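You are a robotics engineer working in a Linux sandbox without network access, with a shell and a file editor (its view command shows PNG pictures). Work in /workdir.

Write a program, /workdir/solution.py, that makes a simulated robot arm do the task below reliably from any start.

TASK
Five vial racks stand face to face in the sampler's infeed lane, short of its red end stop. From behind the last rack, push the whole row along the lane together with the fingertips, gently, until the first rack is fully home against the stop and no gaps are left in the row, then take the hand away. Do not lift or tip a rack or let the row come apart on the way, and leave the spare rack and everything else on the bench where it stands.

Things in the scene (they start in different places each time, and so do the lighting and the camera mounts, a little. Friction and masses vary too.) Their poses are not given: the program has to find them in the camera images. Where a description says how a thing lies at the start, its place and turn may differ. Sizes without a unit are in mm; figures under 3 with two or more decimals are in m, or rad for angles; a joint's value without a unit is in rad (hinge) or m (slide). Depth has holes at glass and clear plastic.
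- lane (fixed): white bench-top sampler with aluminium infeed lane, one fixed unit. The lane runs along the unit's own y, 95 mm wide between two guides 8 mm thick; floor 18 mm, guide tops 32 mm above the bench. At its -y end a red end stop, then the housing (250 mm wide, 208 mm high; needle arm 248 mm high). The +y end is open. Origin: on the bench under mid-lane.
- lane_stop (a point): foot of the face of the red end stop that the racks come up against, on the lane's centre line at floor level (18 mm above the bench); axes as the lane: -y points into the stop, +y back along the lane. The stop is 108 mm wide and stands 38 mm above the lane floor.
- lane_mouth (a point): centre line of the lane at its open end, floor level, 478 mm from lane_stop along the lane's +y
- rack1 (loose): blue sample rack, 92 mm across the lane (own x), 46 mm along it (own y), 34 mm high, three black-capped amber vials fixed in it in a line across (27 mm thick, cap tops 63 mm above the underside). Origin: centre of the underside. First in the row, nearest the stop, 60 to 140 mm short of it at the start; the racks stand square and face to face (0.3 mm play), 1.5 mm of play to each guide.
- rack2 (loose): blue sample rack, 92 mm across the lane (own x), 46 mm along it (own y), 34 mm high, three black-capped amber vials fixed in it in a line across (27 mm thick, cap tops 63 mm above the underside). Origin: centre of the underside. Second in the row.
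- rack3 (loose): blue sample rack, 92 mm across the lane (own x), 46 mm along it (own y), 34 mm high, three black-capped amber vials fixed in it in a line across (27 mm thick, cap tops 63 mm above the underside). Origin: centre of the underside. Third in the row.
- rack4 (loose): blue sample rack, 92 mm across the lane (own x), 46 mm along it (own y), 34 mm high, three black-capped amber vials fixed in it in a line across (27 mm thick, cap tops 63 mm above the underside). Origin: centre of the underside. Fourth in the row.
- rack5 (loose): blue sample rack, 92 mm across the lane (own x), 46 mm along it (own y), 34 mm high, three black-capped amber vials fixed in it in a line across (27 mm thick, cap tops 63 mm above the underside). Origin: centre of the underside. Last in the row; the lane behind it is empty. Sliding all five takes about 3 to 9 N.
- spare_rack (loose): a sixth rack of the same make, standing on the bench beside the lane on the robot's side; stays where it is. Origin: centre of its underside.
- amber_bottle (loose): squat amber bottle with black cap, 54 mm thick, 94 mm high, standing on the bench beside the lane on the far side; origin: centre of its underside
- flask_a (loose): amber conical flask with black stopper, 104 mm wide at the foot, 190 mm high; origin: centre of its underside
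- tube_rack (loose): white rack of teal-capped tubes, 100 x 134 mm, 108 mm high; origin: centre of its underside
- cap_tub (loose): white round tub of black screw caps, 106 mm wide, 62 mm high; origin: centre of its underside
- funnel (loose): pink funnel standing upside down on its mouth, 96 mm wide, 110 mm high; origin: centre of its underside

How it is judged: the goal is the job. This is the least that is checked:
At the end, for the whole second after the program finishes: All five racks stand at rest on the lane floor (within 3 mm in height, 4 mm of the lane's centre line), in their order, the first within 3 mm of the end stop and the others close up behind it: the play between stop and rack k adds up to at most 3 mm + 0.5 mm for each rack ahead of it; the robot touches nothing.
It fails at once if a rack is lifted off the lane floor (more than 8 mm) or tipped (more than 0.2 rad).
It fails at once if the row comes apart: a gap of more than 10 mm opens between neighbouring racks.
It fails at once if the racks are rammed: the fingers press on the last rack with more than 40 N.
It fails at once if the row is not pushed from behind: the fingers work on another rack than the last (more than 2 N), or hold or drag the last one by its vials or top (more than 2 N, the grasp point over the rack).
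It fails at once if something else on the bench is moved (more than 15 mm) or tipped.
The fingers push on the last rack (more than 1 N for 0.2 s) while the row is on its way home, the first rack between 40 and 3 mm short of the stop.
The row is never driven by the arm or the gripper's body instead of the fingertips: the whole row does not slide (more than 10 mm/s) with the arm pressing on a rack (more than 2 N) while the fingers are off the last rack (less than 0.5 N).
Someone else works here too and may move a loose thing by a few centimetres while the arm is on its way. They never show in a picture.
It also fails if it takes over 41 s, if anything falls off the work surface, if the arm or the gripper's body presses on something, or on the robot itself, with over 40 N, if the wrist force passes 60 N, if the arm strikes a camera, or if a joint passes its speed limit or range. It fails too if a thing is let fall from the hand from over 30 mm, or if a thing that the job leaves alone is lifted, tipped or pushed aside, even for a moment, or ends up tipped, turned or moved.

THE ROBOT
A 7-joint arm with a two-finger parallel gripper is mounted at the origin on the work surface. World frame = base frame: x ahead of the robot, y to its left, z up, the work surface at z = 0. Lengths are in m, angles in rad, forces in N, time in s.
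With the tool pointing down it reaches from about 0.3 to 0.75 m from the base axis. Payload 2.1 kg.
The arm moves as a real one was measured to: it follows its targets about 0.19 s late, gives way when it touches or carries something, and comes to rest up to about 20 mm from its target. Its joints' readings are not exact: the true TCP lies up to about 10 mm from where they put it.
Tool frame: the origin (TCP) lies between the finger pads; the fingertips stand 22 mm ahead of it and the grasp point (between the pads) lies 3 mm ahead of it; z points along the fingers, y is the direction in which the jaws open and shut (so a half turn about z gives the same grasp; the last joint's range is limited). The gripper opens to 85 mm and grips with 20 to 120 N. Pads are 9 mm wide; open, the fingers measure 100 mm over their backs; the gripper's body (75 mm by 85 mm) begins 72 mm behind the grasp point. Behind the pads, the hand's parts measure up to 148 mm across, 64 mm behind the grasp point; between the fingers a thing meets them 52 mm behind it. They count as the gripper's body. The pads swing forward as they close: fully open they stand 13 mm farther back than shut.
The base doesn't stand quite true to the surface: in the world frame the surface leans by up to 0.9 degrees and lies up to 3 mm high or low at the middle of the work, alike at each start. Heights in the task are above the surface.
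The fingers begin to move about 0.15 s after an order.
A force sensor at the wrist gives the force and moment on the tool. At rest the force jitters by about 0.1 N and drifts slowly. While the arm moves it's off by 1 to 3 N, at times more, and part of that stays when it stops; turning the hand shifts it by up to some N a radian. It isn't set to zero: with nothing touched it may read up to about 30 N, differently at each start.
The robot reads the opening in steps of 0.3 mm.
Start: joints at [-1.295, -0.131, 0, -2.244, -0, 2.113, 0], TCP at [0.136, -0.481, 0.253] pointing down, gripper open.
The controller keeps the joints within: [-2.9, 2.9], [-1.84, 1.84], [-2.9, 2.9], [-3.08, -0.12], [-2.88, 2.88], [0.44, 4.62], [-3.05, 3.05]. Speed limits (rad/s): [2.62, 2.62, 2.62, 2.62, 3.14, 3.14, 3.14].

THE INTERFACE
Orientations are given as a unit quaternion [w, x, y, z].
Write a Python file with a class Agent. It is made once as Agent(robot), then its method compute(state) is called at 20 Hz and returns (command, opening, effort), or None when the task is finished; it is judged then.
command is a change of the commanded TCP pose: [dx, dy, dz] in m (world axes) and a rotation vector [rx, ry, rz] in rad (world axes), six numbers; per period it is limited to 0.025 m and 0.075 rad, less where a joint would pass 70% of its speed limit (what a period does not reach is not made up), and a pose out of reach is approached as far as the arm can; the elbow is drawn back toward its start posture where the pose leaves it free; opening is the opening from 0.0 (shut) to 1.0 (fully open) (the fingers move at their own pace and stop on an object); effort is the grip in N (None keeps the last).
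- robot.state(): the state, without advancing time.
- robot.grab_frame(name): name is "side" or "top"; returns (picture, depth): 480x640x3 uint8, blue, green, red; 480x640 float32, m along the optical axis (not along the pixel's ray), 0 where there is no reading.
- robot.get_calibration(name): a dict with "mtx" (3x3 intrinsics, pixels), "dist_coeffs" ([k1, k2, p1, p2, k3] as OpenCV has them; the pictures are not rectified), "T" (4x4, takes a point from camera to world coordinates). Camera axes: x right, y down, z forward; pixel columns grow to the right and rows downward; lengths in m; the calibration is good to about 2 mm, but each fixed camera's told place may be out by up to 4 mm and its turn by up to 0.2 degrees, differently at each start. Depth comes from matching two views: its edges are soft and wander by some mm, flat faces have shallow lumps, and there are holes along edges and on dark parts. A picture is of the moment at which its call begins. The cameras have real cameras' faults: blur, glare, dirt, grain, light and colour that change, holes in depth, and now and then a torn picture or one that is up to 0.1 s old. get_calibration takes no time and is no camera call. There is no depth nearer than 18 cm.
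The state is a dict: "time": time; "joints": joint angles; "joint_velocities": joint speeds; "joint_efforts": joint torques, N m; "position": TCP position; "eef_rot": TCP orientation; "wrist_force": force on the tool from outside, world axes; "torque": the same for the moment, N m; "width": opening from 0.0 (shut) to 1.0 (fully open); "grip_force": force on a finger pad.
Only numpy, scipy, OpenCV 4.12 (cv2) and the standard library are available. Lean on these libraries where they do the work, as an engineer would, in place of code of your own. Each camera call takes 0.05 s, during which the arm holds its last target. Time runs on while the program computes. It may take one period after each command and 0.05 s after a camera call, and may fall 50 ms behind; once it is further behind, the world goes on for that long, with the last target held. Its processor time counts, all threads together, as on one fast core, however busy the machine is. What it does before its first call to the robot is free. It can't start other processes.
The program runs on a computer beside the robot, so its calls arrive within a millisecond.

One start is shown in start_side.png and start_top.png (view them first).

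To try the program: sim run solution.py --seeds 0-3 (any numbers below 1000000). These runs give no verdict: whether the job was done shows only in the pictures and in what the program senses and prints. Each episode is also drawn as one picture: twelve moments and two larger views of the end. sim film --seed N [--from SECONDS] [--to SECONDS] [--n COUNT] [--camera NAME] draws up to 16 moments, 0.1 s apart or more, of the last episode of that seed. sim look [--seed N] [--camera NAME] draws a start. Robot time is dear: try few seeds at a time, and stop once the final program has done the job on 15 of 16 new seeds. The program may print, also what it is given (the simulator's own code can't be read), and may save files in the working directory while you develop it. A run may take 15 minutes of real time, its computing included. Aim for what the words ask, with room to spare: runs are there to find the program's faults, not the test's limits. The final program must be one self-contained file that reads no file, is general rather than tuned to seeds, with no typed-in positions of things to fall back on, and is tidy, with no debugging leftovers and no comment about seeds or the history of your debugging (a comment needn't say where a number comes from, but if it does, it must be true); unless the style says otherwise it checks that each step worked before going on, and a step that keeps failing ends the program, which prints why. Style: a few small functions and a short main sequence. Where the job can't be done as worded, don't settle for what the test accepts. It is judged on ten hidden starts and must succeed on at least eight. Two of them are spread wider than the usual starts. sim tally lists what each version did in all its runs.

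View /workdir/start_side.png

View /workdir/start_top.png

```bash
cd /workdir; ls -la; sim --help; sim run --help; sim look --help; nproc
```

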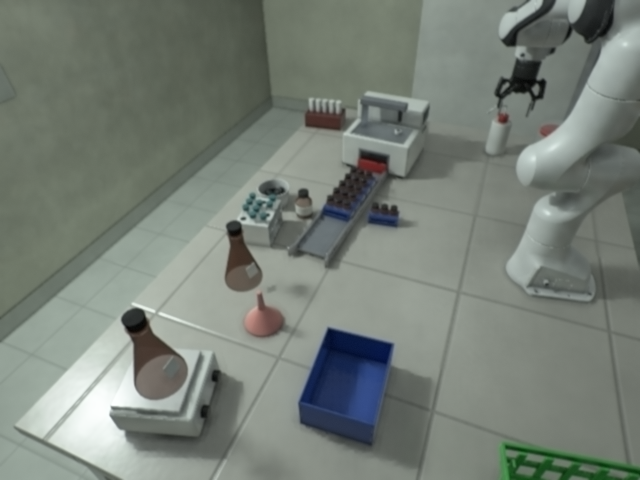

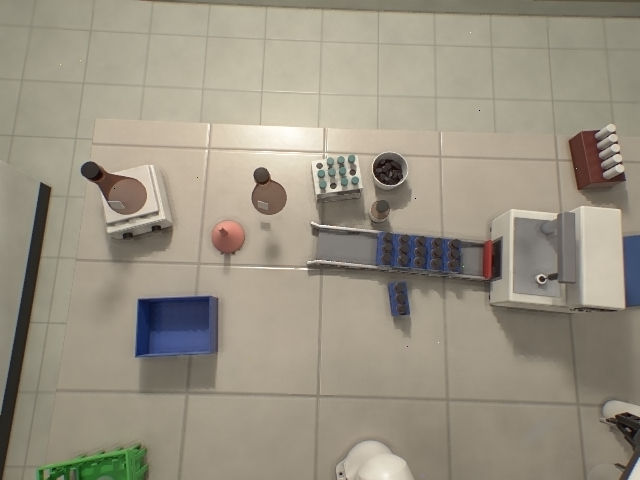

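```text
total 592
drwxr-xr-x  3 agent agent   4096 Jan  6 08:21 .
drwxr-xr-x 23 root  root    4096 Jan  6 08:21 ..
drwxr-xr-x  2 agent agent   4096 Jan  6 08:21 pics
-rw-r--r--  1 agent agent 298835 Jan  1  1970 start_side.png
-rw-r--r--  1 agent agent 293481 Jan  1  1970 start_top.png
usage: sim [-h] {run,look,film,tally} ...

positional arguments:
  {run,look,film,tally}

options:
  -h, --help            show this help message and exit
usage: sim run [-h] [--seeds SEEDS] [--film] program

positional arguments:
  program

options:
  -h, --help     show this help message and exit
  --seeds SEEDS
  --film
usage: sim look [-h] [--seed SEED] [--camera CAMERA]

options:
  -h, --help       show this help message and exit
  --seed SEED
  --camera CAMERA
4
```

```bash
cd /workdir; mkdir -p data; cat > cap.py <<'E'
import numpy as np, pickle, glob, time
class Agent:
    def __init__(s, robot):
        s.r=robot
    def compute(s, st):
        d={'state':st}
        for n in ('top','side'):
            d[n]=[s.r.grab_frame(n) for i in range(5)]
            d[n+'_cal']=s.r.get_calibration(n)
        k=len(glob.glob('data/*.pkl'))
        name='data/%d.pkl'%int(abs(d['top_cal']['T'][0][3]*1e7))
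        pickle.dump(d,open(name,'wb'))
        print(name,st); print(d['top_cal'],d['side_cal'])
        return None
E
sim run cap.py --seeds 0-5; ls data pics; python3 -c "import matplotlib, scipy; print(scipy.__version__)"
```

```text
seed 0: ran (1.8 s)
  peaks (forces smoothed over 0.04 s; joint_speed as a share of its limit): {'wrist_N': 0.06, 'joint_speed': 0.0}
  printed:
    data/3505702.pkl {'time': 0.0, 'joints': array([-1.29500079e+00, -1.28911158e-01,  8.22108693e-06, -2.24510345e+00,
           -1.59903352e-07,  2.11267075e+00,  8.28611352e-06]), 'joint_velocities': array([-0.00337567, -0.00110022, -0.0029797 ,  0.0002645 ,  0.00181711,
            0.00514534, -0.00057905]), 'joint_efforts': array([  0.27802313, -26.66319721,   0.27007609,  23.55304027,
             0.69482332,   2.49381124,   0.03596548]), 'position': array([ 0.13597099, -0.48043532,  0.25157804]), 'eef_rot': array([-0.0010616 ,  0.79759279, -0.60319371, -0.00140475]), 'wrist_force': array([  7.96613868,  15.33967438, -25.69578809]), 'torque': array([ 0.50178   , -0.00994956,  0.14812495]), 'grip_force': 0.0, 'width': 1.0013348946135832}
    {'mtx': array([[405.6,   0. , 321.8],
           [  0. , 405.6, 253.4],
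           [  0. ,   0. ,   1. ]]), 'dist_coeffs': array([0.028, 0.   , 0.   , 0.   , 0.   ]), 'T': array([[-2.44952568e-02, -9.81234893e-01,  1.91253935e-01,
             3.50570206e-01],
           [-9.99691286e-01,  2.48388988e-02, -6.00775068e-04,
             1.36130495e-01],
           [-4.16103567e-03, -1.91209608e-01, -9.81540407e-01,
             1.16487442e+00],
           [ 0.00000000e+00,  0.00000000e+00,  0.00000000e+00,
             1.00000000e+00]])} {'mtx': array([[426.16,   0.  , 319.5 ],
           [  0.  , 426.16, 239.5 ],
           [  0.  ,   0.  ,   1.  ]]), 'dist_coeffs': array([-0.05,  0.06,  0.  ,  0.  ,  0.  ]), 'T': array([[-0.91742023, -0.27523345,  0.28737898,  0.22196831],
           [-0.39708344,  0.58642971, -0.70599217,  0.99388967],
           [ 0.02578509, -0.76180493, -0.64729312,  0.82847188],
           [ 0.        ,  0.        ,  0.        ,  1.        ]])}
seed 1: ran (1.8 s)
  peaks (forces smoothed over 0.04 s; joint_speed as a share of its limit): {'wrist_N': 0.06, 'joint_speed': 0.0}
  printed:
    data/3349769.pkl {'time': 0.0, 'joints': array([-1.29499555e+00, -1.28906360e-01,  9.19783833e-07, -2.24510866e+00,
            1.31904752e-06,  2.11268460e+00, -2.06213983e-06]), 'joint_velocities': array([-0.00289166,  0.00012899,  0.00333516,  0.00312789,  0.00223259,
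            0.00263294,  0.00036921]), 'joint_efforts': array([  0.28581388, -26.60522664,   0.29794466,  23.62204776,
             0.74646277,   2.516076  ,   0.03505782]), 'position': array([ 0.13597074, -0.48043677,  0.25157446]), 'eef_rot': array([-0.00106133,  0.79759507, -0.60319069, -0.00140255]), 'wrist_force': array([  2.29227603, -14.6032567 ,  -6.62545328]), 'torque': array([ 0.03090294, -0.02236238,  0.04703233]), 'grip_force': 0.0, 'width': 1.0013348946135832}
    {'mtx': array([[405.6,   0. , 321.8],
           [  0. , 405.6, 253.4],
           [  0. ,   0. ,   1. ]]), 'dist_coeffs': array([0.028, 0.   , 0.   , 0.   , 0.   ]), 'T': array([[-4.09643986e-02, -9.79351017e-01,  1.97973492e-01,
             3.34976922e-01],
           [-9.99120986e-01,  4.19151517e-02,  6.12486575e-04,
             1.45572737e-01],
           [-8.89792831e-03, -1.97774381e-01, -9.80207183e-01,
             1.18841777e+00],
           [ 0.00000000e+00,  0.00000000e+00,  0.00000000e+00,
             1.00000000e+00]])} {'mtx': array([[426.16,   0.  , 319.5 ],
           [  0.  , 426.16, 239.5 ],
           [  0.  ,   0.  ,   1.  ]]), 'dist_coeffs': array([-0.05,  0.06,  0.  ,  0.  ,  0.  ]), 'T': array([[-0.92917908, -0.23764488,  0.28310978,  0.22133483],
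           [-0.36959291,  0.60816473, -0.7025217 ,  1.00872841],
           [-0.0052267 , -0.75740383, -0.65292581,  0.84377168],
           [ 0.        ,  0.        ,  0.        ,  1.        ]])}
seed 2: ran (1.8 s)
  peaks (forces smoothed over 0.04 s; joint_speed as a share of its limit): {'wrist_N': 0.06, 'joint_speed': 0.0}
  printed:
    data/3445548.pkl {'time': 0.0, 'joints': array([-1.29498850e+00, -1.28906180e-01,  4.28701476e-06, -2.24510394e+00,
           -4.37699871e-06,  2.11268880e+00,  1.42697567e-06]), 'joint_velocities': array([ 0.00199752,  0.0014496 ,  0.00174505, -0.00214851,  0.00182399,
            0.00094408, -0.00065393]), 'joint_efforts': array([  0.27697731, -26.65843705,   0.21130305,  23.55240795,
             0.71070498,   2.49774562,  -0.02673886]), 'position': array([ 0.13597548, -0.48043861,  0.2515769 ]), 'eef_rot': array([-0.00105657,  0.79759805, -0.60318676, -0.00140067]), 'wrist_force': array([ -0.59535051,  -5.58160642, -22.04597456]), 'torque': array([ 0.10133597, -0.33741589,  0.08165682]), 'grip_force': 0.0, 'width': 1.0013348946135832}
    {'mtx': array([[405.6,   0. , 321.8],
           [  0. , 405.6, 253.4],
           [  0. ,   0. ,   1. ]]), 'dist_coeffs': array([0.028, 0.   , 0.   , 0.   , 0.   ]), 'T': array([[-0.10895823, -0.97516222,  0.19283867,  0.34455482],
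           [-0.99404403,  0.10647109, -0.02324584,  0.16299258],
           [ 0.00213672, -0.19422296, -0.98095508,  1.19297079],
           [ 0.        ,  0.        ,  0.        ,  1.        ]])} {'mtx': array([[426.16,   0.  , 319.5 ],
           [  0.  , 426.16, 239.5 ],
           [  0.  ,   0.  ,   1.  ]]), 'dist_coeffs': array([-0.05,  0.06,  0.  ,  0.  ,  0.  ]), 'T': array([[-0.91904358, -0.26866991,  0.28840142,  0.21814188],
           [-0.39381556,  0.5955089 , -0.70019887,  1.01051812],
           [ 0.01637675, -0.75709024, -0.65310502,  0.8656701 ],
           [ 0.        ,  0.        ,  0.        ,  1.        ]])}
seed 3: ran (1.8 s)
  peaks (forces smoothed over 0.04 s; joint_speed as a share of its limit): {'wrist_N': 0.06, 'joint_speed': 0.0}
  printed:
    data/3588546.pkl {'time': 0.0, 'joints': array([-1.29499358e+00, -1.28907122e-01, -9.42123582e-07, -2.24510453e+00,
            8.36541051e-06,  2.11268184e+00,  3.07786266e-06]), 'joint_velocities': array([ 0.0002698 ,  0.00210285, -0.00089169, -0.00137786,  0.00022042,
           -0.00189337, -0.00108556]), 'joint_efforts': array([  0.33583256, -26.63368162,   0.24156885,  23.49946616,
             0.70919785,   2.53139319,   0.04715653]), 'position': array([ 0.13597238, -0.48043731,  0.2515765 ]), 'eef_rot': array([-0.00106318,  0.79759246, -0.60319414, -0.00139981]), 'wrist_force': array([ 7.23417814, -0.02829657,  0.67712651]), 'torque': array([-0.0075524 , -0.09689103,  0.05331663]), 'grip_force': 0.0, 'width': 1.0013348946135832}
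    {'mtx': array([[405.6,   0. , 321.8],
           [  0. , 405.6, 253.4],
           [  0. ,   0. ,   1. ]]), 'dist_coeffs': array([0.028, 0.   , 0.   , 0.   , 0.   ]), 'T': array([[ 0.02286685, -0.98609397,  0.16460798,  0.35885462],
           [-0.99968843, -0.02090539,  0.01363875,  0.14687174],
           [-0.0100079 , -0.16486856, -0.98626477,  1.19184164],
           [ 0.        ,  0.        ,  0.        ,  1.        ]])} {'mtx': array([[426.16,   0.  , 319.5 ],
           [  0.  , 426.16, 239.5 ],
           [  0.  ,   0.  ,   1.  ]]), 'dist_coeffs': array([-0.05,  0.06,  0.  ,  0.  ,  0.  ]), 'T': array([[-0.92171466, -0.25788114,  0.28972296,  0.20155831],
           [-0.38732194,  0.57230891, -0.72280303,  1.01582697],
           [ 0.02058624, -0.77843421, -0.62738854,  0.828563  ],
           [ 0.        ,  0.        ,  0.        ,  1.        ]])}
seed 4: ran (1.8 s)
  peaks (forces smoothed over 0.04 s; joint_speed as a share of its limit): {'wrist_N': 0.06, 'joint_speed': 0.0}
  printed:
    data/3371417.pkl {'time': 0.0, 'joints': array([-1.29499432e+00, -1.28906139e-01,  2.80861240e-06, -2.24510033e+00,
            2.41116051e-06,  2.11268148e+00, -8.28336440e-06]), 'joint_velocities': array([-0.00102276, -0.00119925, -0.00175805,  0.00104512,  0.00148986,
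           -0.00054248, -0.00109415]), 'joint_efforts': array([  0.29778106, -26.70535291,   0.22038452,  23.56303908,
             0.68282631,   2.5740627 ,  -0.04078222]), 'position': array([ 0.13597309, -0.4804387 ,  0.2515779 ]), 'eef_rot': array([-0.0010601 ,  0.79759772, -0.60318719, -0.00140035]), 'wrist_force': array([-18.00513744,  -1.50663317,  -5.44587005]), 'torque': array([-0.08302099,  0.49559934,  0.16756999]), 'grip_force': 0.0, 'width': 1.0013348946135832}
    {'mtx': array([[405.6,   0. , 321.8],
           [  0. , 405.6, 253.4],
           [  0. ,   0. ,   1. ]]), 'dist_coeffs': array([0.028, 0.   , 0.   , 0.   , 0.   ]), 'T': array([[ 0.09116295, -0.97532893,  0.2010542 ,  0.33714173],
           [-0.99583457, -0.08894463,  0.02005901,  0.13353115],
           [-0.00168145, -0.20204536, -0.97937472,  1.19030275],
           [ 0.        ,  0.        ,  0.        ,  1.        ]])} {'mtx': array([[426.16,   0.  , 319.5 ],
           [  0.  , 426.16, 239.5 ],
           [  0.  ,   0.  ,   1.  ]]), 'dist_coeffs': array([-0.05,  0.06,  0.  ,  0.  ,  0.  ]), 'T': array([[-0.93503556, -0.24723112,  0.25413634,  0.23692021],
           [-0.35413197,  0.61626587, -0.70342514,  0.98111385],
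           [ 0.01729303, -0.74772532, -0.66378295,  0.85775827],
           [ 0.        ,  0.        ,  0.        ,  1.        ]])}
seed 5: ran (1.8 s)
  peaks (forces smoothed over 0.04 s; joint_speed as a share of its limit): {'wrist_N': 0.06, 'joint_speed': 0.0}
  printed:
    data/3455677.pkl {'time': 0.0, 'joints': array([-1.29499319e+00, -1.28911691e-01,  1.44728176e-06, -2.24511252e+00,
            3.40571796e-06,  2.11267490e+00, -9.86906605e-06]), 'joint_velocities': array([-0.00168923, -0.00266341,  0.00076801,  0.00021291,  0.00167938,
           -0.004054  , -0.00301318]), 'joint_efforts': array([  0.32196044, -26.71943298,   0.27351547,  23.47278265,
             0.67236539,   2.48334872,   0.0596224 ]), 'position': array([ 0.13597147, -0.4804326 ,  0.25157452]), 'eef_rot': array([-0.0010645 ,  0.79759797, -0.60318685, -0.0014053 ]), 'wrist_force': array([  3.52218003, -18.04687627,  -3.52439171]), 'torque': array([-1.20091785, -0.11406575, -0.6044895 ]), 'grip_force': 0.0, 'width': 1.0013348946135832}
    {'mtx': array([[405.6,   0. , 321.8],
           [  0. , 405.6, 253.4],
           [  0. ,   0. ,   1. ]]), 'dist_coeffs': array([0.028, 0.   , 0.   , 0.   , 0.   ]), 'T': array([[-0.10791818, -0.97657715,  0.18614708,  0.34556776],
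           [-0.99415197,  0.10675066, -0.01631407,  0.15749416],
           [-0.00393937, -0.18681907, -0.98238644,  1.1783407 ],
           [ 0.        ,  0.        ,  0.        ,  1.        ]])} {'mtx': array([[426.16,   0.  , 319.5 ],
           [  0.  , 426.16, 239.5 ],
           [  0.  ,   0.  ,   1.  ]]), 'dist_coeffs': array([-0.05,  0.06,  0.  ,  0.  ,  0.  ]), 'T': array([[-0.92714898, -0.233423  ,  0.29310147,  0.20480415],
           [-0.37457543,  0.59699263, -0.70943149,  1.00636433],
           [-0.00938179, -0.76753729, -0.64093563,  0.84687342],
           [ 0.        ,  0.        ,  0.        ,  1.        ]])}
6 run
data:
3349769.pkl
3371417.pkl
3445548.pkl
3455677.pkl
3505702.pkl
3588546.pkl

pics:
Traceback (most recent call last):
  File "<string>", line 1, in <module>
    import matplotlib, scipy; print(scipy.__version__)
    ^^^^^^^^^^^^^^^^^^^^^^^^
ModuleNotFoundError: No module named 'matplotlib'
```

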